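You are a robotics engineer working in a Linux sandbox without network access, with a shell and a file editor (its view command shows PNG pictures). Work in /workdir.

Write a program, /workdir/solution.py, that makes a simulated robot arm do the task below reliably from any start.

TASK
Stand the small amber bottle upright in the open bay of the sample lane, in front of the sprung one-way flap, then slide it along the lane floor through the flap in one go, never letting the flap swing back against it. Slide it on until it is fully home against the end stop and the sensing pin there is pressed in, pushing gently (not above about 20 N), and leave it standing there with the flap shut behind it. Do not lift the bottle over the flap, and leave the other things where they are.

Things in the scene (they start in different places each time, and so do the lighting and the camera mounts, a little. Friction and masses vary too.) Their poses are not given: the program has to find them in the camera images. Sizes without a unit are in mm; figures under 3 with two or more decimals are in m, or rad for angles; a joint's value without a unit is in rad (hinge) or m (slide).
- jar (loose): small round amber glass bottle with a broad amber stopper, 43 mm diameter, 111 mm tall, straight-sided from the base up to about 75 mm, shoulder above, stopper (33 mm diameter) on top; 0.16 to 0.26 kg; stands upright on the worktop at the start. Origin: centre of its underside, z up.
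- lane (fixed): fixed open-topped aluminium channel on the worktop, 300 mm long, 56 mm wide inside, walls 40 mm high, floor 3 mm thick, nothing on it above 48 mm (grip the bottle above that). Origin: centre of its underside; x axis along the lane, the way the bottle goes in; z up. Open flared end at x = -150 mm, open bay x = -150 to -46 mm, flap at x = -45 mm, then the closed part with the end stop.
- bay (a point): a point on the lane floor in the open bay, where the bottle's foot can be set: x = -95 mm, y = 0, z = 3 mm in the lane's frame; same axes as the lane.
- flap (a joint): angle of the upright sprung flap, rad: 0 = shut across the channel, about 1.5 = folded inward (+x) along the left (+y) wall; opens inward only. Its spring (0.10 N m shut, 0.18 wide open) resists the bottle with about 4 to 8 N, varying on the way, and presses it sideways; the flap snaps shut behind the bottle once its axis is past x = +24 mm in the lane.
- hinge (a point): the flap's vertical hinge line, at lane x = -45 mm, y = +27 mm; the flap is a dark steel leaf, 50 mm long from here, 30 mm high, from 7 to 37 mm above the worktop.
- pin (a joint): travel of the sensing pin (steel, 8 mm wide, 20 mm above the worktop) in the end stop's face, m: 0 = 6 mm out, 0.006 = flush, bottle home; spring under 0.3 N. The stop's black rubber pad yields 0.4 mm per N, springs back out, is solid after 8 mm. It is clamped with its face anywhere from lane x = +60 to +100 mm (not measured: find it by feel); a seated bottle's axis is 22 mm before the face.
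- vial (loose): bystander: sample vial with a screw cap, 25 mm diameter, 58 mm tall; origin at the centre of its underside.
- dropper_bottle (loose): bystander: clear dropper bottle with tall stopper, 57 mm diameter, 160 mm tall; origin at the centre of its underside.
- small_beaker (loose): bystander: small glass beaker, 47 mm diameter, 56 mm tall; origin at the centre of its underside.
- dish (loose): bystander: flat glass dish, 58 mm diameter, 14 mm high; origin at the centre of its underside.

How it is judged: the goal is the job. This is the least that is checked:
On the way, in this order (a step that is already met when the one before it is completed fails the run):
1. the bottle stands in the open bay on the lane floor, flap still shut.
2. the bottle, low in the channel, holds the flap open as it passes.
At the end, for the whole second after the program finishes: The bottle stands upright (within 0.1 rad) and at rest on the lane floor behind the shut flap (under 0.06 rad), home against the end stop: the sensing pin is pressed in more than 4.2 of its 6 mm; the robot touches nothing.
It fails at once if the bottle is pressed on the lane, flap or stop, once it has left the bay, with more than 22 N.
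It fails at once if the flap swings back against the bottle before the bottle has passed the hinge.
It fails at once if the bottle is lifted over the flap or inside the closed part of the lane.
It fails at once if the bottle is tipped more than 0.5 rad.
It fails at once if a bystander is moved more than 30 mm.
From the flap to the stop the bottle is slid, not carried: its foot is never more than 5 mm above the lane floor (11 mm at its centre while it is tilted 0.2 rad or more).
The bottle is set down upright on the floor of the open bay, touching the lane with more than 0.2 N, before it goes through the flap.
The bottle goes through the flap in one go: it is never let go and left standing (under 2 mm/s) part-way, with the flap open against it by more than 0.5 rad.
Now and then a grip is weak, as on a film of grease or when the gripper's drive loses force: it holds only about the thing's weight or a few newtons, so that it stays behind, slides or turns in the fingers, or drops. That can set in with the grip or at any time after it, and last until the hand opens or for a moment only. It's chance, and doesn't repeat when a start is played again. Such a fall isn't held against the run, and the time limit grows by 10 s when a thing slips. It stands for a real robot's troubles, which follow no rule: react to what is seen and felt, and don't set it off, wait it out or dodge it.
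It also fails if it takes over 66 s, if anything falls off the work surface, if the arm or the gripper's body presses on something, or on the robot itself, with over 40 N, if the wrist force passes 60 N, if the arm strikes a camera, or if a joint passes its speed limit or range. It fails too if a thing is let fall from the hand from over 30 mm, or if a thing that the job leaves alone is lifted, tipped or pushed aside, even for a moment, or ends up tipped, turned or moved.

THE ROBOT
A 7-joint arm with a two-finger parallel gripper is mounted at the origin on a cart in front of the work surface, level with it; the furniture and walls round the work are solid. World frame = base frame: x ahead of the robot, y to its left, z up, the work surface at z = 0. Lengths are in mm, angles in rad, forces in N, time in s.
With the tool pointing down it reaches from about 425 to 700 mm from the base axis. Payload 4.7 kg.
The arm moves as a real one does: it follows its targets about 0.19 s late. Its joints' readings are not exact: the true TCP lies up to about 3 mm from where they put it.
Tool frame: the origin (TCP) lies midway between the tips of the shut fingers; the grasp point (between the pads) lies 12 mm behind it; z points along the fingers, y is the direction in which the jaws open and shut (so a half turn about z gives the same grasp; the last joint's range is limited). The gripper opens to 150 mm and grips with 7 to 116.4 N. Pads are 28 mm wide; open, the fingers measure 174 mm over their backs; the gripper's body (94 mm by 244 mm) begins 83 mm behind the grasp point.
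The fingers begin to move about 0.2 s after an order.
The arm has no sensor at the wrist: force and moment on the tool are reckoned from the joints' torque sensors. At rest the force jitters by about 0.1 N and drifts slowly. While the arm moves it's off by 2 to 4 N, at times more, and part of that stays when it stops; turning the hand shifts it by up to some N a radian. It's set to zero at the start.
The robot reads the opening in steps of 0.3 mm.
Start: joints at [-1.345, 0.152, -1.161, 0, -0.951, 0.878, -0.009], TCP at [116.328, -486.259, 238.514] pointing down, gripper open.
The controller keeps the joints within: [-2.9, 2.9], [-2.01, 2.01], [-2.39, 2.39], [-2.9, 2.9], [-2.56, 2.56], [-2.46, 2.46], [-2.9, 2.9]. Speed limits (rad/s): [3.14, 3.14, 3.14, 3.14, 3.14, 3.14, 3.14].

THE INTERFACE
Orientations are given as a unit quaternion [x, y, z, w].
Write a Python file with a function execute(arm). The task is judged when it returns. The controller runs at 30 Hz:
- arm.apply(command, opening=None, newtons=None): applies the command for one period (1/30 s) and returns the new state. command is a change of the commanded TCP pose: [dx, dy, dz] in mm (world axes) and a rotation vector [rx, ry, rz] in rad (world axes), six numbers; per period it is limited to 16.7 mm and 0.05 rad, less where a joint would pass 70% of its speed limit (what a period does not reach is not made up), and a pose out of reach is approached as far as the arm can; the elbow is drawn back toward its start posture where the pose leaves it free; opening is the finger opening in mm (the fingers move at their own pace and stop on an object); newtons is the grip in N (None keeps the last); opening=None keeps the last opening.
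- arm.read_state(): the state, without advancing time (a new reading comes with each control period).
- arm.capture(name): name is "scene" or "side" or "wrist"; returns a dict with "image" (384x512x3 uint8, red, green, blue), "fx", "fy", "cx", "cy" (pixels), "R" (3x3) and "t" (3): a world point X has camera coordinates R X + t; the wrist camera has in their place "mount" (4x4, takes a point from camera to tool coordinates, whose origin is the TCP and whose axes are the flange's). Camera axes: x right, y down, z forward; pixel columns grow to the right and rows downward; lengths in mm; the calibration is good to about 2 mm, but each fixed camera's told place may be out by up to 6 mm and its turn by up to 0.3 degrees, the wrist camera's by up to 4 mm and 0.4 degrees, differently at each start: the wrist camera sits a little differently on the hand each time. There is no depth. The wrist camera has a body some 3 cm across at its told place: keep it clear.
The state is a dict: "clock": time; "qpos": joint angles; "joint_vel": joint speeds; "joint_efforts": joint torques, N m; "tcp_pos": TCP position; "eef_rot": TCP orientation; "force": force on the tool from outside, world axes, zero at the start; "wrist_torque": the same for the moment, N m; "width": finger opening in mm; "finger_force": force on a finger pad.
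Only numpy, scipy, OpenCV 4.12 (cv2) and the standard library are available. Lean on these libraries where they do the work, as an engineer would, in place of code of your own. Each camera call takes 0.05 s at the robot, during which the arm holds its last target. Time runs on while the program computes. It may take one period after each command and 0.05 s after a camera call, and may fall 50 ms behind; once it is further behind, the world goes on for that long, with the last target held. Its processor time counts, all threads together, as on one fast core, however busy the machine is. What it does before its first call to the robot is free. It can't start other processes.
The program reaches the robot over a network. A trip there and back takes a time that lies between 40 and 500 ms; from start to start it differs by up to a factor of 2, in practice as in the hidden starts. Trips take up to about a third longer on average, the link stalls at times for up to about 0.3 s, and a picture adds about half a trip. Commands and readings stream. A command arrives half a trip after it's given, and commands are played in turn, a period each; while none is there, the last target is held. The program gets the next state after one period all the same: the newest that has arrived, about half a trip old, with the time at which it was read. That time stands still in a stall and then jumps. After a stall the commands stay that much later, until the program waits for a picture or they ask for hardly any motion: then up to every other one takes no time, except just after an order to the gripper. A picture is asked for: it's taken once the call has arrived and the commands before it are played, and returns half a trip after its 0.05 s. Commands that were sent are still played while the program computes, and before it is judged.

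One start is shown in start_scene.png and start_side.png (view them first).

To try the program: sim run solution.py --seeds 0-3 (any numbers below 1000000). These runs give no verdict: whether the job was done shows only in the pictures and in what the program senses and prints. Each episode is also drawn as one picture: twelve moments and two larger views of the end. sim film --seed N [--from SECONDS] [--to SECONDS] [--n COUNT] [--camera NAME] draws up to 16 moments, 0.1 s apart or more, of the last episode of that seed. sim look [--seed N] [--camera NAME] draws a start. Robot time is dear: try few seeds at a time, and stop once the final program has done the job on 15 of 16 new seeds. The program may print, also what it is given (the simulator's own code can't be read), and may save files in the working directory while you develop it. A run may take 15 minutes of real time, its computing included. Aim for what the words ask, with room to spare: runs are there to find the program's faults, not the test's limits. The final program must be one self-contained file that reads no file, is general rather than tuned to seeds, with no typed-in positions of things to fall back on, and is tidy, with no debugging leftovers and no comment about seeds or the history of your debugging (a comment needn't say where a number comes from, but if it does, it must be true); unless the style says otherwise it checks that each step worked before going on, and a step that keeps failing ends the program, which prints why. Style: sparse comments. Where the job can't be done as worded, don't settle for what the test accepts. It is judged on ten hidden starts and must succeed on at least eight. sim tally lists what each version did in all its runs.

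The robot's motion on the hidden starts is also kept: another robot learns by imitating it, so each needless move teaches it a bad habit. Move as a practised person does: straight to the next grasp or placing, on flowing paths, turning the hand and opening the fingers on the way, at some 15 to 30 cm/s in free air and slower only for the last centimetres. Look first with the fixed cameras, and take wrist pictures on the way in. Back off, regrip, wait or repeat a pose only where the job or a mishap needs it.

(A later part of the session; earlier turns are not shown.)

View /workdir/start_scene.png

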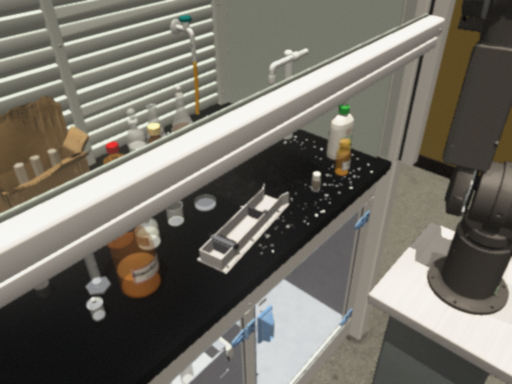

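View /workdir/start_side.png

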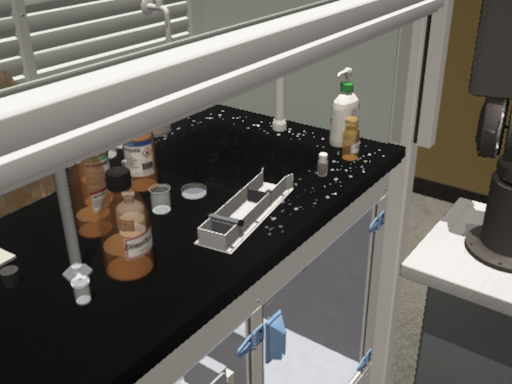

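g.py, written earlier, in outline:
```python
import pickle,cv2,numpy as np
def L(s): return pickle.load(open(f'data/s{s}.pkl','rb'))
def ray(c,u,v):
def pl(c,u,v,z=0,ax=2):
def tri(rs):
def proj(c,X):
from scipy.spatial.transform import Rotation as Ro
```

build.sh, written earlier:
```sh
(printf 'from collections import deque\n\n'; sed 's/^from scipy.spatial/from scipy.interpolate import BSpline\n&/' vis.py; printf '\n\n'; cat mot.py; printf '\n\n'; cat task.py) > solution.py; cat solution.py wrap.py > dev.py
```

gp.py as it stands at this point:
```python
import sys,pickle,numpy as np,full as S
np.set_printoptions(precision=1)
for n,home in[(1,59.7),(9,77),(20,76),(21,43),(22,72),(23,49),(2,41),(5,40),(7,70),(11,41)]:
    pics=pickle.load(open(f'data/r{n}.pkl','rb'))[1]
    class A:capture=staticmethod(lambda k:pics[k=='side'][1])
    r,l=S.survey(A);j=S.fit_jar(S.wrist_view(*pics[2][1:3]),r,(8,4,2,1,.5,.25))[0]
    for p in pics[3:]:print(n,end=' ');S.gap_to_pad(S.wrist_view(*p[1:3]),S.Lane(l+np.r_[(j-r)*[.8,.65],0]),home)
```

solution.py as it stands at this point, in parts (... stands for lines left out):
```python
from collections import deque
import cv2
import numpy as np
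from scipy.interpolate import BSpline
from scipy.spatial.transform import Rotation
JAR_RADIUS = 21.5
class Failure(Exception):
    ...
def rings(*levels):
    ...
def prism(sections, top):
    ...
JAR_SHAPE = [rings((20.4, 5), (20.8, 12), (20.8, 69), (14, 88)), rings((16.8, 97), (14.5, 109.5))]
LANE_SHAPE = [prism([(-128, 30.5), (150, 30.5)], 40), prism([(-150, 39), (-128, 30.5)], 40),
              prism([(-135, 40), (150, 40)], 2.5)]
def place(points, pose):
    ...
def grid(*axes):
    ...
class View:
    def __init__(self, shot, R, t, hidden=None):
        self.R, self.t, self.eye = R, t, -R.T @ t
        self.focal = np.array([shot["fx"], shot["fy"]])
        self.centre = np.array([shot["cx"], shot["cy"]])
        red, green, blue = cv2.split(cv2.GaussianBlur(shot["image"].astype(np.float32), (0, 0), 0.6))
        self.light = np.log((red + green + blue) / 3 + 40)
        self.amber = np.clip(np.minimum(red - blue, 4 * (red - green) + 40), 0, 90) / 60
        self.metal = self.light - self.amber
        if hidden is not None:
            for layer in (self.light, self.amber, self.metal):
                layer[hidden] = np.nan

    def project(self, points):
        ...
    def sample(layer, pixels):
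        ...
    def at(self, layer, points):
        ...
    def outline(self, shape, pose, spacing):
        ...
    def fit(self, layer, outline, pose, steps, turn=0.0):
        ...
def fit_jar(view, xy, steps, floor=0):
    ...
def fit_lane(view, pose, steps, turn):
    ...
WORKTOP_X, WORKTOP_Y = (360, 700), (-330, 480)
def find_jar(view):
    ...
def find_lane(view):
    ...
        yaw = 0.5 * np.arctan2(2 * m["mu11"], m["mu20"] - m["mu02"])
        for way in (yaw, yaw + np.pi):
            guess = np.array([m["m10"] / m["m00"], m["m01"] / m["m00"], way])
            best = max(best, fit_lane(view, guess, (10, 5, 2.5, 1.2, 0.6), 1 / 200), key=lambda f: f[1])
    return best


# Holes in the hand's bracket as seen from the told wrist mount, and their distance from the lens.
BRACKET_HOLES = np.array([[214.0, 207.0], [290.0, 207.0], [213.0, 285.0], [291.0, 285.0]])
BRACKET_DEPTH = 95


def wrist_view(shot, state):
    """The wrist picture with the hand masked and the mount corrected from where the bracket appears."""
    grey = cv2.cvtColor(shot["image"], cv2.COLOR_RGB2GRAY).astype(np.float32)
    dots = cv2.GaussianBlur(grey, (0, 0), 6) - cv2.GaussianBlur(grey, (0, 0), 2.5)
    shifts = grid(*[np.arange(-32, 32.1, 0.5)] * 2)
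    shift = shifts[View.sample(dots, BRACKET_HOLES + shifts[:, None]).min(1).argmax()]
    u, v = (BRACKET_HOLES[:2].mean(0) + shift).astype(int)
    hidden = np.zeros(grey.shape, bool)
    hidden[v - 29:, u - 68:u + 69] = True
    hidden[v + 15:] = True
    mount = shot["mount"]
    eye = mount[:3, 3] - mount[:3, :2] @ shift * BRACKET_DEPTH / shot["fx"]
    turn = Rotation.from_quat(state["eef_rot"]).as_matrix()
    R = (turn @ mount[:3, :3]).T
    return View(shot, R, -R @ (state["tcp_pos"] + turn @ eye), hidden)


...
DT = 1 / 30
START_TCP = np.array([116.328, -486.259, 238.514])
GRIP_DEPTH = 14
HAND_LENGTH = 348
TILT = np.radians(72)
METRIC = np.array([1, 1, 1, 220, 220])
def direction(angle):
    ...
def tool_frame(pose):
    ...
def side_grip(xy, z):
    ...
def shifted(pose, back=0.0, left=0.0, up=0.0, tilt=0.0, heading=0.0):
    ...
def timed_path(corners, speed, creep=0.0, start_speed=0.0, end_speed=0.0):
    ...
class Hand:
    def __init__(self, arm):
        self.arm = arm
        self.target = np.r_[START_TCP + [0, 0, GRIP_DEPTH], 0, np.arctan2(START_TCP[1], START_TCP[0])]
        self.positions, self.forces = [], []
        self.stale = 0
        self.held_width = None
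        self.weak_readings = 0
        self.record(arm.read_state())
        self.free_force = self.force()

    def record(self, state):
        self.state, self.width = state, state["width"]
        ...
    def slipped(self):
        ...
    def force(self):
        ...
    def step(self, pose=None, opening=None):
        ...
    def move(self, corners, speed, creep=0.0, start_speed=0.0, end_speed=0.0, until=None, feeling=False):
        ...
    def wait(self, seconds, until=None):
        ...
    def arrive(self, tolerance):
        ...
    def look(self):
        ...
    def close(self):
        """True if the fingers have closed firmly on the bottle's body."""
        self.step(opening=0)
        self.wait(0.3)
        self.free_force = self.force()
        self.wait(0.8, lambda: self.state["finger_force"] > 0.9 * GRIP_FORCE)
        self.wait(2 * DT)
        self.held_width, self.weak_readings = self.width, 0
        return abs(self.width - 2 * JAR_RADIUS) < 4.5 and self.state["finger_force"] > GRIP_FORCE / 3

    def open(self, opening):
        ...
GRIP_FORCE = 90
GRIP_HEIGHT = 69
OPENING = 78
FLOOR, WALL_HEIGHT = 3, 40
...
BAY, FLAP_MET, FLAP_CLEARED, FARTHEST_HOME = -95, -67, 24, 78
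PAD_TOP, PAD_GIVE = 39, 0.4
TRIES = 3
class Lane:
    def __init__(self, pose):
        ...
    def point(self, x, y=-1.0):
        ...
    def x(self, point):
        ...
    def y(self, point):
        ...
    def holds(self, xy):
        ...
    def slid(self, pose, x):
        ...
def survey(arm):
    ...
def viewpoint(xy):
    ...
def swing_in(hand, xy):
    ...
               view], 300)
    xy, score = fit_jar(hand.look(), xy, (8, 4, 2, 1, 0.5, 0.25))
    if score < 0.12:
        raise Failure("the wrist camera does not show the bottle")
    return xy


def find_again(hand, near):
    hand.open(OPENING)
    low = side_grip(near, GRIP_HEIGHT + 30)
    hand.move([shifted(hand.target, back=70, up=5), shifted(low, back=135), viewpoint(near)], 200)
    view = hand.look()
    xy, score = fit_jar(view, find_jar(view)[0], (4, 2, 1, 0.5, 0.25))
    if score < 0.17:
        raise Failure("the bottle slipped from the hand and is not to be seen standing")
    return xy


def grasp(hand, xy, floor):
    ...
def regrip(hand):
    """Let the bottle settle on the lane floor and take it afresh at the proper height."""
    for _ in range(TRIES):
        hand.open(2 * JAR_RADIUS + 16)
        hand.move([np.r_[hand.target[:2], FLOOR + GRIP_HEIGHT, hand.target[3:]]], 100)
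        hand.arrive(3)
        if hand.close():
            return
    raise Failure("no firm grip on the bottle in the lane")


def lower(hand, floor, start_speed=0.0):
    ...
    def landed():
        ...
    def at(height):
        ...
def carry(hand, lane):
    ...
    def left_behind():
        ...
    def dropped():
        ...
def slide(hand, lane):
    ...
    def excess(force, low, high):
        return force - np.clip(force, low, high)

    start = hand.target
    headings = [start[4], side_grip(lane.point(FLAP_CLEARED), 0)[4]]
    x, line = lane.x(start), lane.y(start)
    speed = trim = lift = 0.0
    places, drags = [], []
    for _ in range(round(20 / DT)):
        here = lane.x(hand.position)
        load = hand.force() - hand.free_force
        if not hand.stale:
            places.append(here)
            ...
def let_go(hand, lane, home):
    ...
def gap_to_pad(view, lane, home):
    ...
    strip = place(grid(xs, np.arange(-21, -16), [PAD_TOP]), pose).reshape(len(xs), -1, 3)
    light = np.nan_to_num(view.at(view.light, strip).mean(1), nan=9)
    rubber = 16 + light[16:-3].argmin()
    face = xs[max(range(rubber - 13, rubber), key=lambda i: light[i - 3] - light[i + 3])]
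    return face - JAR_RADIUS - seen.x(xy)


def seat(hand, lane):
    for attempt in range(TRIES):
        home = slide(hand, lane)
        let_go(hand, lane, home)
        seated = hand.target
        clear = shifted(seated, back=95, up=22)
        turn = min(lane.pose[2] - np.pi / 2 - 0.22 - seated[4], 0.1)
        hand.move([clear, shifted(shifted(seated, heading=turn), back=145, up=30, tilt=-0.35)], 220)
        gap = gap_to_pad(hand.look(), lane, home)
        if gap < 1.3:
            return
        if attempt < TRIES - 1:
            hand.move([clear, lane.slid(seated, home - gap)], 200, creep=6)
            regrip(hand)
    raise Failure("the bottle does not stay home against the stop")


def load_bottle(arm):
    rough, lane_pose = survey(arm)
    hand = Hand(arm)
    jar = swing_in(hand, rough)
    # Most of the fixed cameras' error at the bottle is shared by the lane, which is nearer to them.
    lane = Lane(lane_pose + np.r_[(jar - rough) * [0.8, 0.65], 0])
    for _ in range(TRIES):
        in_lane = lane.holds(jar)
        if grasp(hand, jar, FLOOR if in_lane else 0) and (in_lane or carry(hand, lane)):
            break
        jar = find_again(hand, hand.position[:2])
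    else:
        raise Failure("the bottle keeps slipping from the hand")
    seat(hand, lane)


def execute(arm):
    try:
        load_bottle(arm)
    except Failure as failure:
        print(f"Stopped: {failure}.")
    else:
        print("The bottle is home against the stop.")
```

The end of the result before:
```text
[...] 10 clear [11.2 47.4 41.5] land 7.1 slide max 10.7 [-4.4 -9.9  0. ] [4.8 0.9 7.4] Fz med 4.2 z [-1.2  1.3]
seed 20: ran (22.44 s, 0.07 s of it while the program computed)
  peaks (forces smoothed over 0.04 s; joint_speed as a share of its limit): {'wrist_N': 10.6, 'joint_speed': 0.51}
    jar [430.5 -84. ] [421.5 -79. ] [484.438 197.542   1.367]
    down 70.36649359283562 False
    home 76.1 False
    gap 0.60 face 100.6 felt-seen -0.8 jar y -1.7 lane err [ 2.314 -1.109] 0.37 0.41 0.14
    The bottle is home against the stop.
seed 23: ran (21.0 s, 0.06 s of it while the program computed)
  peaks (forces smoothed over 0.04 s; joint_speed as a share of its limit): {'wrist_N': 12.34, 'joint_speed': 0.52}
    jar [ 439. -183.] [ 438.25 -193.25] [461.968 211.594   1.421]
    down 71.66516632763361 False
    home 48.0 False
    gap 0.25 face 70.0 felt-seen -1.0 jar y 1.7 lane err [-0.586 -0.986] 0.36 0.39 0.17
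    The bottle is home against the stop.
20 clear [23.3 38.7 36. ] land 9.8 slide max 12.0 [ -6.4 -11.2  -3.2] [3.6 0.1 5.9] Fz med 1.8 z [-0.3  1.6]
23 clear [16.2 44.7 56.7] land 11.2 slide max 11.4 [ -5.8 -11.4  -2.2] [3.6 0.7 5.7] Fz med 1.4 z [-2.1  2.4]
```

```bash
cd /workdir; python3 - <<'E'
from g import *
import solution as S
o=[]
for n in(0,1,2,3,4,5,7,9,10,11,20,21,22,23):
    p=pickle.load(open(f'data/r{n}.pkl','rb'))[1][2];c=wc(*p[1:3]);o.append(-(c['R']@S.wrist_view(*p[1:3]).eye+c['t'])[:2]*419.5/95)
print(np.array(o).T,np.mean(o,0))
s=open('vis.py').read()
s=s.replace("# Holes in the hand's bracket as seen from the told wrist mount, and their distance from the lens.","# Where the holes in the hand's bracket usually show in a wrist picture, and their rough distance.")
s=s.replace("""        if hidden is not None:""","""        if hidden is not None:""")
open('vis.py','w').write(s)
s=open('task.py').read()
s=s.replace("        if gap < 1.3:\n            return\n","        if gap < 1.3:\n            return gap\n")
s=s.replace("    seat(hand, lane)\n",'''    gap = seat(hand, lane)
    print(f"The bottle is home: gap to the pad {gap:.1f} mm, greatest load in the lane {hand.peak_load:.0f} N.")
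''').replace('''    else:
        print("The bottle is home against the stop.")
''','')
s=s.replace("        self.free_force = self.force()\n\n    def record","        self.free_force = self.force()\n        self.peak_load = 0.0\n\n    def record")
s=s.replace("        load = hand.force() - hand.free_force\n","        load = hand.force() - hand.free_force\n        hand.peak_load = max(hand.peak_load, np.linalg.norm(load))\n")
s=s.replace("def find_again(hand, near):\n","def find_again(hand, near):\n    print(\"The bottle is not in the hand: looking for it again.\")\n")
s=s.replace('''at the proper height."""\n''','''at the proper height."""\n    print("Taking a new grip in the lane.")\n''')
open('task.py','w').write(s)
E
sh build.sh; sed -n '/^class Hand/,$p' solution.py
```

```text
[[  4.  -16.   -1.   -2.   -3.5   2.  -10.    4.5 -14.    1.   -2.   -4.   -1.5  -1.5]
 [  1.   -2.    2.5  -8.  -19.  -25.5  -9.   -7.   -3.    1.5  -9.  -14.   -5.   -1. ]] [-3.1 -7. ]
class Hand:
    def __init__(self, arm):
        self.arm = arm
        self.target = np.r_[START_TCP + [0, 0, GRIP_DEPTH], 0, np.arctan2(START_TCP[1], START_TCP[0])]
        self.positions, self.forces = [], []
        self.stale = 0
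        self.held_width = None
        self.weak_readings = 0
        self.record(arm.read_state())
        self.free_force = self.force()
        self.peak_load = 0.0

    def record(self, state):
        self.state, self.width = state, state["width"]
        self.position = state["tcp_pos"] - Rotation.from_quat(state["eef_rot"]).apply([0, 0, GRIP_DEPTH])
        self.positions.append(self.position)
        self.forces.append(state["force"])
        if self.held_width is not None:
            self.weak_readings += abs(self.width - self.held_width) > 1.5 or state["finger_force"] < GRIP_FORCE / 3

    @property
    def slipped(self):
        return self.weak_readings > 1

    def force(self):
        return np.mean(self.forces[-3:], axis=0)

    def step(self, pose=None, opening=None):
        pose = self.target if pose is None else pose
        (p0, r0), (p1, r1) = tool_frame(self.target), tool_frame(pose)
        state = self.arm.apply(np.r_[p1 - p0, (r1 * r0.inv()).as_rotvec()], opening, GRIP_FORCE)
        self.target = pose.copy()
        self.stale = 0 if state["clock"] > self.state["clock"] else self.stale + 1
        if not self.stale:
            self.record(state)

    def move(self, corners, speed, creep=0.0, start_speed=0.0, end_speed=0.0, until=None, feeling=False):
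        """Follow a path; True if `until` cut it short. A feeling move holds while no readings arrive."""
        for pose in timed_path([self.target, *corners], speed, creep, start_speed, end_speed):
            self.step(pose)
            while feeling and 3 < self.stale < 60:
                self.step()
            if until and until():
                return True
            if np.linalg.norm(self.force()) > 35:
                self.step(np.r_[self.position, self.target[3:]])
                raise Failure("the hand ran into something")
        return False

    def wait(self, seconds, until=None):
        for _ in range(round(seconds / DT)):
            self.step()
            if until and until():
                return True
        return False

    def arrive(self, tolerance):
        return self.wait(1.2, lambda: np.linalg.norm(self.position - self.target[:3]) < tolerance)

    def look(self):
        self.wait(0.27)
        self.wait(1.0, lambda: np.abs(self.state["joint_vel"]).max() < 0.25)
        shot = self.arm.capture("wrist")
        self.record(self.arm.read_state())
        return wrist_view(shot, self.state)

    def close(self):
        """True if the fingers have closed firmly on the bottle's body."""
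        self.step(opening=0)
        self.wait(0.3)
        self.free_force = self.force()
        self.wait(0.8, lambda: self.state["finger_force"] > 0.9 * GRIP_FORCE)
        self.wait(2 * DT)
        self.held_width, self.weak_readings = self.width, 0
        return abs(self.width - 2 * JAR_RADIUS) < 4.5 and self.state["finger_force"] > GRIP_FORCE / 3

    def open(self, opening):
        self.held_width = None
        self.step(opening=opening)
        if not self.wait(1.5, lambda: self.width > min(opening - 2, 2 * JAR_RADIUS + 8)):
            raise Failure("the fingers did not open")


# ---------------------------------------------------------------- task

GRIP_FORCE = 90
GRIP_HEIGHT = 69
OPENING = 78
FLOOR, WALL_HEIGHT = 3, 40
# Places of the bottle's axis along the lane.
BAY, FLAP_MET, FLAP_CLEARED, FARTHEST_HOME = -95, -67, 24, 78
PAD_TOP, PAD_GIVE = 39, 0.4
TRIES = 3


class Lane:
    def __init__(self, pose):
        self.pose = pose
        self.along, self.across = direction(pose[2]), direction(pose[2] + np.pi / 2)

    def point(self, x, y=-1.0):
        """By default on the bottle's track, a little to the side away from the hinge."""
        return self.pose[:2] + x * self.along + y * self.across

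    def x(self, point):
        return (point[:2] - self.pose[:2]) @ self.along

    def y(self, point):
        return (point[:2] - self.pose[:2]) @ self.across

    def holds(self, xy):
        return abs(self.x(xy)) < 150 and abs(self.y(xy)) < 20

    def slid(self, pose, x):
        return pose + np.r_[(x - self.x(pose)) * self.along, 0, 0, 0]


def survey(arm):
    views = [View(shot, shot["R"], shot["t"]) for shot in map(arm.capture, ("scene", "side"))]
    found = []
    for name, find in (("bottle", find_jar), ("lane", find_lane)):
        fits = sorted((f for f in map(find, views) if f[1] > 0.25), key=lambda f: -f[1])
        if not fits:
            raise Failure(f"the fixed cameras do not show the {name}")
        limits = [35, 35, 0.1][:len(fits[0][0])]
        found.append(np.mean([p for p, _ in fits if (np.abs(p - fits[0][0]) < limits).all()], axis=0))
    return found


def viewpoint(xy):
    return shifted(side_grip(xy, GRIP_HEIGHT), back=145, left=-36, up=40, tilt=-0.45, heading=0.25)


def swing_in(hand, xy):
    """Pass between the hood's side post and the arm's own shoulder, then measure the bottle from close by."""
    view = viewpoint(xy)
    hand.step(opening=OPENING)
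    hand.move([shifted(hand.target, back=134, left=-52, up=-78, tilt=0.36, heading=-0.33),
               shifted(0.26 * hand.target + 0.74 * view, back=-35, left=96, up=-63, tilt=-0.09, heading=0.03),
               view], 300)
    xy, score = fit_jar(hand.look(), xy, (8, 4, 2, 1, 0.5, 0.25))
    if score < 0.12:
        raise Failure("the wrist camera does not show the bottle")
    return xy


def find_again(hand, near):
    print("The bottle is not in the hand: looking for it again.")
    hand.open(OPENING)
    low = side_grip(near, GRIP_HEIGHT + 30)
    hand.move([shifted(hand.target, back=70, up=5), shifted(low, back=135), viewpoint(near)], 200)
    view = hand.look()
    xy, score = fit_jar(view, find_jar(view)[0], (4, 2, 1, 0.5, 0.25))
    if score < 0.17:
        raise Failure("the bottle slipped from the hand and is not to be seen standing")
    return xy


def grasp(hand, xy, floor):
    grip = side_grip(xy, floor + GRIP_HEIGHT)
    # The hand levels out before it reaches in, which takes the wrist down below the sash.
    hand.move([shifted(grip, back=140, up=22), grip], 240, creep=6)
    if not hand.arrive(4):
        raise Failure("the hand cannot reach the bottle")
    if hand.close():
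        return True
    hand.open(2 * JAR_RADIUS + 16)
    return hand.close()


def regrip(hand):
    """Let the bottle settle on the lane floor and take it afresh at the proper height."""
    print("Taking a new grip in the lane.")
    for _ in range(TRIES):
        hand.open(2 * JAR_RADIUS + 16)
        hand.move([np.r_[hand.target[:2], FLOOR + GRIP_HEIGHT, hand.target[3:]]], 100)
        hand.arrive(3)
        if hand.close():
            return
    raise Failure("no firm grip on the bottle in the lane")


def lower(hand, floor, start_speed=0.0):
    """Lower the bottle until its foot bears on something; returns how much too early that was."""
    def landed():
        rise = hand.force()[2] - np.median(hand.forces[-28:-8], axis=0)[2]
        return rise > 8 or rise > 3.5 and hand.positions[-4][2] - hand.position[2] < 0.6

    def at(height):
        return np.r_[hand.target[:2], floor + GRIP_HEIGHT + height, hand.target[3:]]

    if not (hand.move([at(2)], 50, start_speed=start_speed, end_speed=8, until=landed, feeling=True)
            or hand.move([at(-12)], 8, start_speed=8, until=landed, feeling=True)):
        raise Failure("the bottle's foot found no floor")
    early = hand.position[2] - floor - GRIP_HEIGHT
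    hand.move([at(early - 0.3)], 200, start_speed=200, end_speed=200)
    return early


def carry(hand, lane):
    """Lift the bottle over the vial and the lane's wall and stand it in the bay; False if it got away."""
    start = hand.target
    bay = side_grip(lane.point(BAY), FLOOR + GRIP_HEIGHT)

    def left_behind():
        return hand.slipped and np.linalg.norm(hand.position[:2] - start[:2]) < 15

    def dropped():
        return hand.width < 15

    # Straight up at first, so that fingers which slide off leave the bottle standing.
    # The slight extra tilt keeps the wrist low.
    path = [shifted(start, up=35), shifted(start, up=80, tilt=0.07),
            shifted(0.7 * start + 0.3 * bay, up=77, tilt=0.07),
            shifted(0.15 * start + 0.85 * bay, up=70, tilt=0.04), shifted(bay, up=63), shifted(bay, up=46)]
    if hand.move(path, 240, end_speed=50, until=lambda: left_behind() or dropped()):
        if left_behind():
            hand.move([np.r_[start[:2], hand.target[2], start[3:]]], 200)
            hand.wait(0.5, dropped)
            if not dropped():
                lower(hand, 0)
        return False
    arrival = len(hand.forces)
    for nudge in (0, 8, -16):
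        if nudge:
            lane.pose[:2] += nudge * lane.across
            hand.move([shifted(hand.target, up=12), side_grip(lane.point(BAY), hand.target[2] + 12)], 60)
            hand.arrive(2)
        early = lower(hand, FLOOR, start_speed=0 if nudge else 50)
        if hand.slipped or early < WALL_HEIGHT - 12:
            hand.free_force = np.median(hand.forces[arrival - 2:arrival + 13], axis=0)
            if hand.slipped or early > 4 or nudge:
                regrip(hand)
            return True
    raise Failure("the bottle keeps landing on the lane's wall")


def slide(hand, lane):
    """Slide in one go through the flap until the pad pushes back; returns where the bottle met the pad."""
    def excess(force, low, high):
        return force - np.clip(force, low, high)

    start = hand.target
    headings = [start[4], side_grip(lane.point(FLAP_CLEARED), 0)[4]]
    x, line = lane.x(start), lane.y(start)
    speed = trim = lift = 0.0
    places, drags = [], []
    for _ in range(round(20 / DT)):
        here = lane.x(hand.position)
        load = hand.force() - hand.free_force
        hand.peak_load = max(hand.peak_load, np.linalg.norm(load))
        if not hand.stale:
            places.append(here)
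            drags.append(-load[:2] @ lane.along)
        recent = [drag for at, drag in zip(places, drags) if 2.5 < here - at < 14]
        push = drags[-1] - (np.median(recent) if recent else drags[0] + 2)
        if here > FLAP_CLEARED and push > 4.5:
            return here - PAD_GIVE * push
        if drags[-1] > 17 or here > FARTHEST_HOME + 20:
            hand.move([lane.slid(hand.target, here + 8)], 100, start_speed=100)
            raise Failure("the bottle jammed in the lane" if drags[-1] > 17 else "no end stop was felt")
        if hand.stale <= 3:
            # Give way to the walls and the floor but not to the flap, and make up for the arm's sideways flex.
            rub = excess(load[:2] @ lane.across, -7 if FLAP_MET < here < FLAP_CLEARED else -3, 2.5)
            line += 0.8 * rub * DT
            trim += (line - lane.y(hand.position)) * DT * (rub == 0)
            lift = np.clip(lift + 0.4 * excess(load[2], 0.5, 4) * DT, -0.5, 1.5)
            wanted = np.interp(here, [-15, 5], [36, 13]) * np.interp(abs(rub), [1.5, 6], [1, 0.3])
            speed += np.clip(wanted - speed, -4, 4)
            x += speed * DT
        heading = np.interp(x, [BAY, FLAP_CLEARED - 10], headings)
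        hand.step(np.r_[lane.point(x, line + trim), start[2] + lift, TILT, heading])
    raise Failure("the bottle makes no headway in the lane")


def let_go(hand, lane, home):
    """Unload the pad and open slowly, so that it cannot throw the bottle back."""
    hand.move([lane.slid(hand.target, max(lane.x(hand.target) - 9, home + 1.5))], 45, start_speed=45, end_speed=14)
    hand.move([lane.slid(hand.target, home)], 14, start_speed=14,
              until=lambda: lane.x(hand.position) < home + 2.8, feeling=True)
    hand.held_width = None
    for x, opening in np.linspace([lane.x(hand.target), hand.width + 0.5], [home + 1, hand.width + 6], 11):
        hand.step(lane.slid(hand.target, x), opening)
    hand.open(2 * JAR_RADIUS + 22)


def gap_to_pad(view, lane, home):
    pose, lane_score = fit_lane(view, lane.pose, (6, 3, 1.5, 0.7, 0.3), 1 / 500)
    xy, jar_score = fit_jar(view, lane.point(home), (4, 2, 1, 0.5, 0.25), FLOOR)
    if min(lane_score, jar_score) < 0.12:
        raise Failure("the bottle is not seen standing in the lane")
    seen = Lane(pose)
    xs = seen.x(lane.point(home)) + JAR_RADIUS + np.arange(-9, 9, 0.25)
    strip = place(grid(xs, np.arange(-21, -16), [PAD_TOP]), pose).reshape(len(xs), -1, 3)
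    light = np.nan_to_num(view.at(view.light, strip).mean(1), nan=9)
    rubber = 16 + light[16:-3].argmin()
    face = xs[max(range(rubber - 13, rubber), key=lambda i: light[i - 3] - light[i + 3])]
    return face - JAR_RADIUS - seen.x(xy)


def seat(hand, lane):
    for attempt in range(TRIES):
        home = slide(hand, lane)
        let_go(hand, lane, home)
        seated = hand.target
        clear = shifted(seated, back=95, up=22)
        turn = min(lane.pose[2] - np.pi / 2 - 0.22 - seated[4], 0.1)
        hand.move([clear, shifted(shifted(seated, heading=turn), back=145, up=30, tilt=-0.35)], 220)
        gap = gap_to_pad(hand.look(), lane, home)
        if gap < 1.3:
            return gap
        if attempt < TRIES - 1:
            hand.move([clear, lane.slid(seated, home - gap)], 200, creep=6)
            regrip(hand)
    raise Failure("the bottle does not stay home against the stop")


def load_bottle(arm):
    rough, lane_pose = survey(arm)
    hand = Hand(arm)
    jar = swing_in(hand, rough)
    # Most of the fixed cameras' error at the bottle is shared by the lane, which is nearer to them.
    lane = Lane(lane_pose + np.r_[(jar - rough) * [0.8, 0.65], 0])
    for _ in range(TRIES):
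        in_lane = lane.holds(jar)
        if grasp(hand, jar, FLOOR if in_lane else 0) and (in_lane or carry(hand, lane)):
            break
        jar = find_again(hand, hand.position[:2])
    else:
        raise Failure("the bottle keeps slipping from the hand")
    gap = seat(hand, lane)
    print(f"The bottle is home: gap to the pad {gap:.1f} mm, greatest load in the lane {hand.peak_load:.0f} N.")


def execute(arm):
    try:
        load_bottle(arm)
    except Failure as failure:
        print(f"Stopped: {failure}.")
```

```bash
cd /workdir; sed -i 's/np.arange(-32, 32.1, 0.5)/np.arange(-38, 38.1, 0.5)/; s/^# Where the holes in the hand.s bracket usually show in a wrist picture, and their rough distance./# About where the holes in the hand'"'"'s bracket show in a wrist picture, and how far away they are./' vis.py
sed -i 's/if hand.slipped or early < WALL_HEIGHT - 12:/if early < WALL_HEIGHT - 12 or hand.width < 2 * JAR_RADIUS - 5:/' task.py; sh build.sh; sim run solution.py --seeds 100-107 | grep -v printed
```

```text
seed 100: ran (22.27 s)
  peaks (forces smoothed over 0.04 s; joint_speed as a share of its limit): {'wrist_N': 10.35, 'joint_speed': 0.53}
    The bottle is home: gap to the pad -0.7 mm, greatest load in the lane 11 N.
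seed 101: ran (20.77 s)
  peaks (forces smoothed over 0.04 s; joint_speed as a share of its limit): {'wrist_N': 10.88, 'joint_speed': 0.51}
    The bottle is home: gap to the pad -0.2 mm, greatest load in the lane 12 N.
seed 102: ran (21.69 s)
  peaks (forces smoothed over 0.04 s; joint_speed as a share of its limit): {'wrist_N': 12.27, 'joint_speed': 0.52}
    The bottle is home: gap to the pad -1.0 mm, greatest load in the lane 11 N.
seed 103: ran (21.41 s)
  peaks (forces smoothed over 0.04 s; joint_speed as a share of its limit): {'wrist_N': 12.29, 'joint_speed': 0.53}
    The bottle is home: gap to the pad -0.8 mm, greatest load in the lane 12 N.
seed 104: ran (20.72 s)
  peaks (forces smoothed over 0.04 s; joint_speed as a share of its limit): {'wrist_N': 13.9, 'joint_speed': 0.54}
    The bottle is home: gap to the pad 0.2 mm, greatest load in the lane 13 N.
seed 105: ran (21.82 s)
  peaks (forces smoothed over 0.04 s; joint_speed as a share of its limit): {'wrist_N': 11.78, 'joint_speed': 0.54}
    The bottle is home: gap to the pad -0.0 mm, greatest load in the lane 12 N.
seed 106: ran (20.42 s)
  peaks (forces smoothed over 0.04 s; joint_speed as a share of its limit): {'wrist_N': 14.15, 'joint_speed': 0.5}
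    The bottle is home: gap to the pad -0.0 mm, greatest load in the lane 14 N.
seed 107: ran (22.2 s)
  peaks (forces smoothed over 0.04 s; joint_speed as a share of its limit): {'wrist_N': 11.22, 'joint_speed': 0.53}
    The bottle is home: gap to the pad -0.4 mm, greatest load in the lane 12 N.
seed 100 drawn, picture: /workdir/pics/film_47_100.png
seed 101 drawn, picture: /workdir/pics/film_47_101.png
seed 102 drawn, picture: /workdir/pics/film_47_102.png
seed 103 drawn, picture: /workdir/pics/film_47_103.png
seed 104 drawn, picture: /workdir/pics/film_47_104.png
seed 105 drawn, picture: /workdir/pics/film_47_105.png
seed 106 drawn, picture: /workdir/pics/film_47_106.png
seed 107 drawn, picture: /workdir/pics/film_47_107.png
8 run
```

```bash
cd /workdir; sim run solution.py --seeds 108-115 | grep -v -e printed -e drawn; python3 - <<'E'
import cv2,glob,numpy as np
F=[cv2.imread(glob.glob(f'pics/film_*_{s}.png')[0]) for s in range(100,116)]
w=[cv2.resize(f[675:1000,:600],(480,260)) for f in F]
cv2.imwrite('pics/k.png',np.vstack([np.hstack(w[i:i+4]) for i in range(0,16,4)]))
w=[cv2.resize(np.hstack([f[50:130,160:240],f[500:580,1060:1140]]),None,fx=3,fy=3,interpolation=2) for f in F]
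cv2.imwrite('pics/k2.png',np.vstack([np.hstack(w[i:i+4]) for i in range(0,16,4)]))
E
```

View /workdir/pics/k.png

View /workdir/pics/k2.png

```text
seed 108: ran (22.11 s)
  peaks (forces smoothed over 0.04 s; joint_speed as a share of its limit): {'wrist_N': 11.35, 'joint_speed': 0.54}
    The bottle is home: gap to the pad -0.5 mm, greatest load in the lane 10 N.
seed 109: ran (20.87 s, 0.05 s of it while the program computed)
  peaks (forces smoothed over 0.04 s; joint_speed as a share of its limit): {'wrist_N': 12.5, 'joint_speed': 0.53}
    The bottle is home: gap to the pad 0.2 mm, greatest load in the lane 11 N.
seed 110: ran (21.35 s)
  peaks (forces smoothed over 0.04 s; joint_speed as a share of its limit): {'wrist_N': 10.9, 'joint_speed': 0.54}
    The bottle is home: gap to the pad -0.4 mm, greatest load in the lane 11 N.
seed 111: ran (22.49 s)
  peaks (forces smoothed over 0.04 s; joint_speed as a share of its limit): {'wrist_N': 11.88, 'joint_speed': 0.54}
    The bottle is home: gap to the pad 0.2 mm, greatest load in the lane 13 N.
seed 112: ran (20.84 s)
  peaks (forces smoothed over 0.04 s; joint_speed as a share of its limit): {'wrist_N': 12.76, 'joint_speed': 0.51}
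    The bottle is home: gap to the pad -0.3 mm, greatest load in the lane 10 N.
seed 113: ran (20.04 s)
  peaks (forces smoothed over 0.04 s; joint_speed as a share of its limit): {'wrist_N': 13.05, 'joint_speed': 0.54}
    The bottle is home: gap to the pad -0.5 mm, greatest load in the lane 15 N.
seed 114: ran (21.4 s)
  peaks (forces smoothed over 0.04 s; joint_speed as a share of its limit): {'wrist_N': 12.66, 'joint_speed': 0.53}
    The bottle is home: gap to the pad -0.4 mm, greatest load in the lane 12 N.
seed 115: ran (20.52 s)
  peaks (forces smoothed over 0.04 s; joint_speed as a share of its limit): {'wrist_N': 11.01, 'joint_speed': 0.54}
    The bottle is home: gap to the pad -0.5 mm, greatest load in the lane 12 N.
8 run
```

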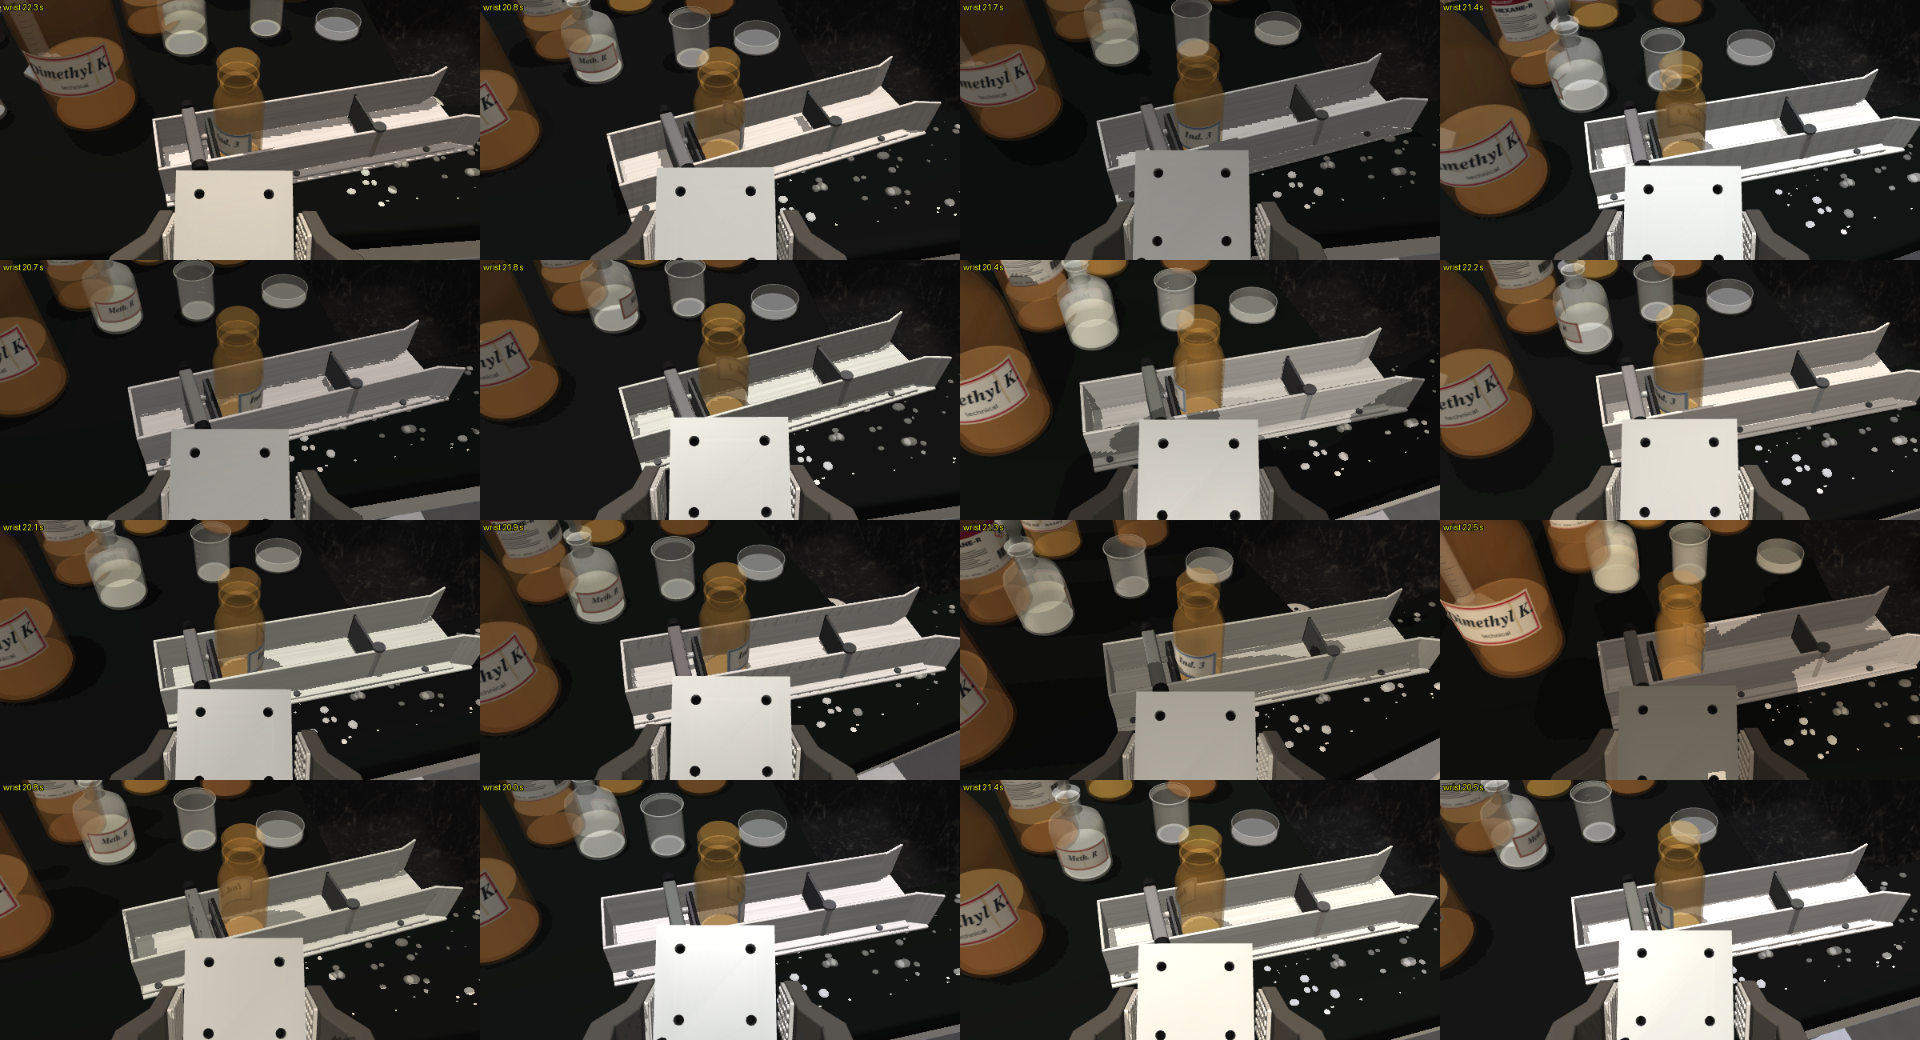

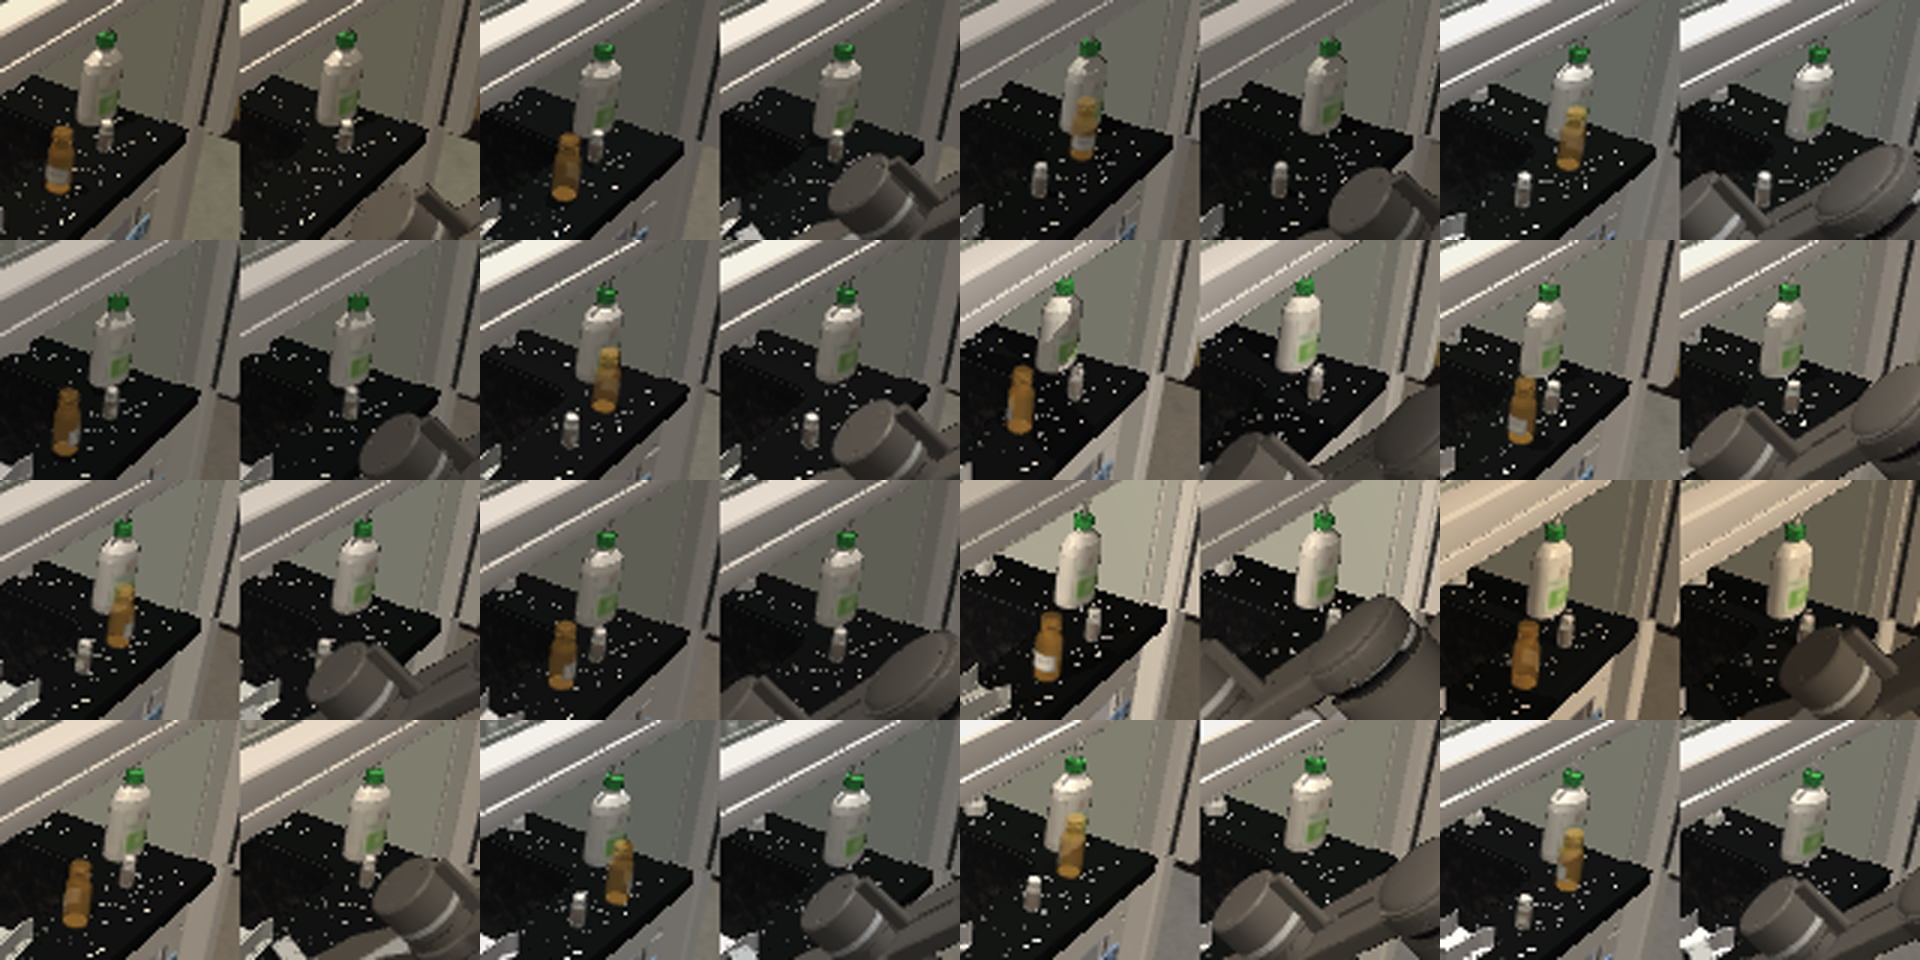

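```bash
cd /workdir; for s in 113 114 115; do sim film --seed $s --from 0 --to 17.5 --n 2 --camera scene; done; python3 - <<'E'
import cv2,glob,numpy as np
cv2.imwrite('pics/k.png',np.vstack([cv2.imread(glob.glob(f'pics/part_*_{s}.png')[0]) for s in(113,114,115)]))
E
sim tally | tail -30; grep -n -i -e '#dev' -e seed -e pickle -e 'open(' solution.py; wc -l solution.py; head -12 solution.py
```

View /workdir/pics/k.png

```text
picture: /workdir/pics/part_1_113.png
picture: /workdir/pics/part_2_114.png
picture: /workdir/pics/part_3_115.png
versions 1-3: 13 runs
version 4, probe3.py: 1 runs, on seeds 0; peak wrist force 4 N, highest fall 0 mm, largest shift of a thing to be left alone 1 mm
version 5, probe4.py: 1 runs, on seeds 1; peak wrist force 4 N, highest fall 0 mm, largest shift of a thing to be left alone 1 mm
version 6, dev.py: 1 runs, on seeds 0; peak wrist force 14 N, highest fall 0 mm, largest shift of a thing to be left alone 1 mm
version 7, dev.py: 2 runs, on seeds 1-2; peak wrist force 45 N, highest fall 0 mm, largest shift of a thing to be left alone 1 mm
version 8, dev.py: 4 runs, on seeds 2-4,7; peak wrist force 31 N, highest fall 0 mm, largest shift of a thing to be left alone 1 mm
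version 9, dev.py: 3 runs, on seeds 2,4,7; peak wrist force 28 N, highest fall 0 mm, largest shift of a thing to be left alone 1 mm
version 10, dev.py: 4 runs, on seeds 2,5,7,11; peak wrist force 15 N, highest fall 0 mm, largest shift of a thing to be left alone 1 mm
version 11, dev.py: 6 runs, on seeds 1,9,20-23; peak wrist force 14 N, highest fall 0 mm, largest shift of a thing to be left alone 1 mm
version 12, dev.py: 1 runs, on seeds 10; peak wrist force 23 N, highest fall 0 mm, largest shift of a thing to be left alone 1 mm
version 13, dev.py: 1 runs, on seeds 10; peak wrist force 24 N, highest fall 0 mm, largest shift of a thing to be left alone 1 mm
version 14, dev.py: 2 runs, on seeds 20,23; peak wrist force 12 N, highest fall 0 mm, largest shift of a thing to be left alone 1 mm
version 15, solution.py as it stands: 16 runs, on seeds 100-115; peak wrist force 14 N, highest fall 0 mm, largest shift of a thing to be left alone 1 mm
303:    def open(self, opening):
375:    hand.open(OPENING)
393:    hand.open(2 * JAR_RADIUS + 16)
401:        hand.open(2 * JAR_RADIUS + 16)
510:    hand.open(2 * JAR_RADIUS + 22)
565 solution.py
from collections import deque

import cv2
import numpy as np
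from scipy.interpolate import BSpline
from scipy.spatial.transform import Rotation

JAR_RADIUS = 21.5


class Failure(Exception):
    pass
```

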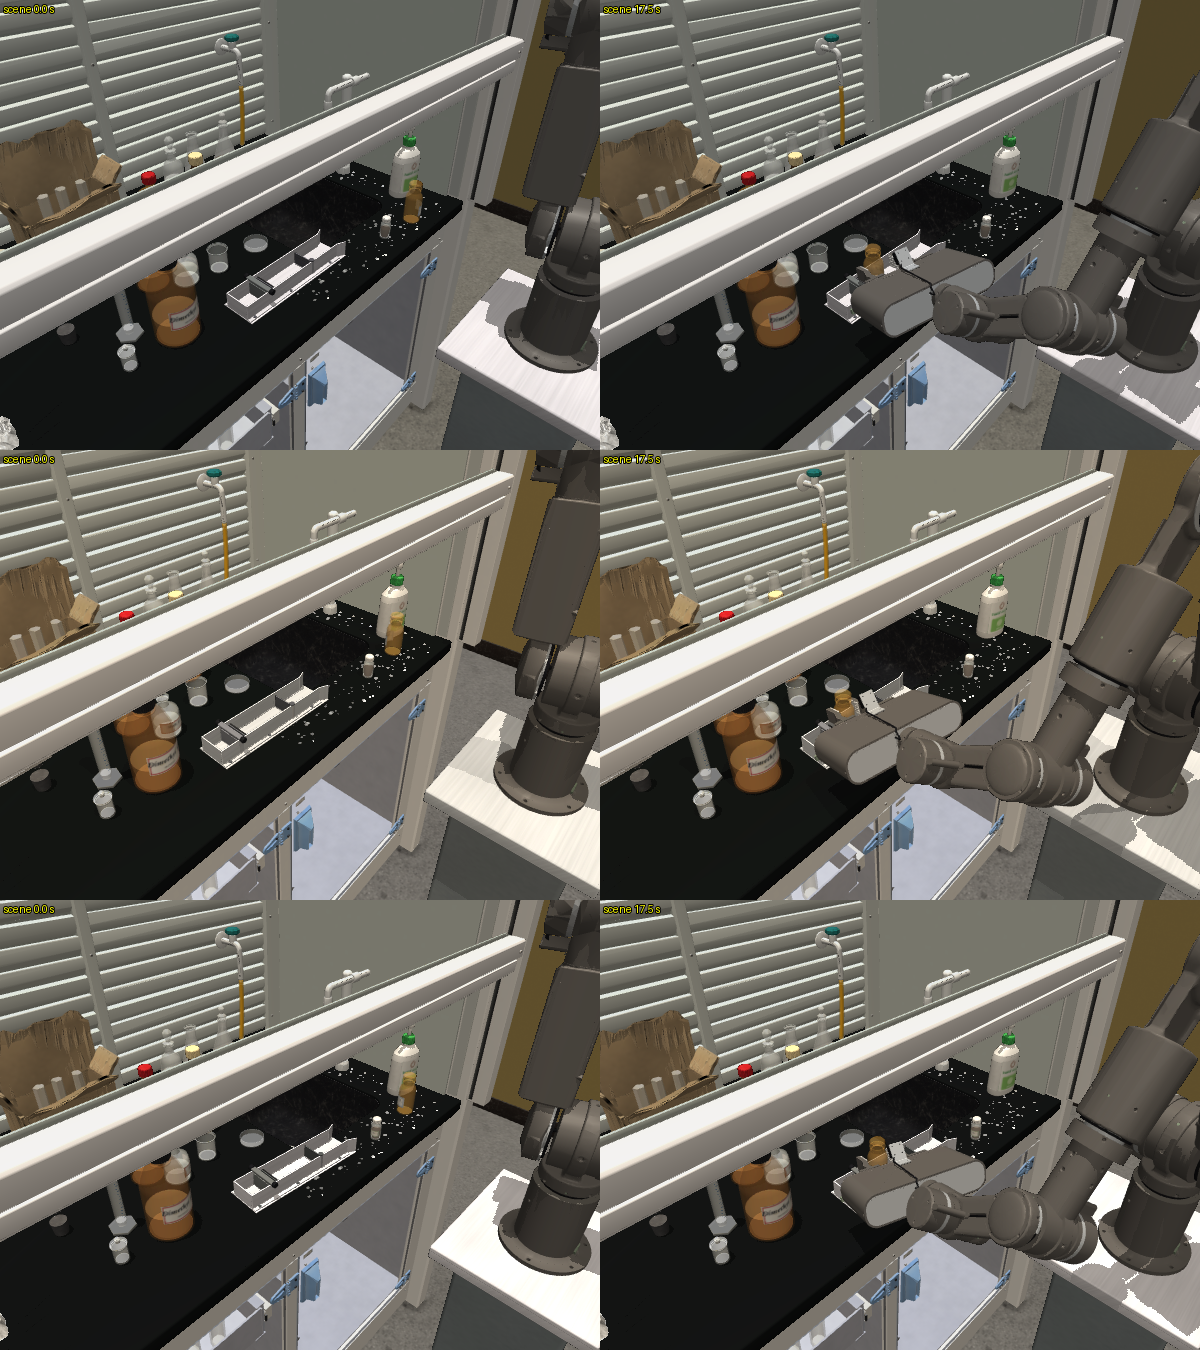

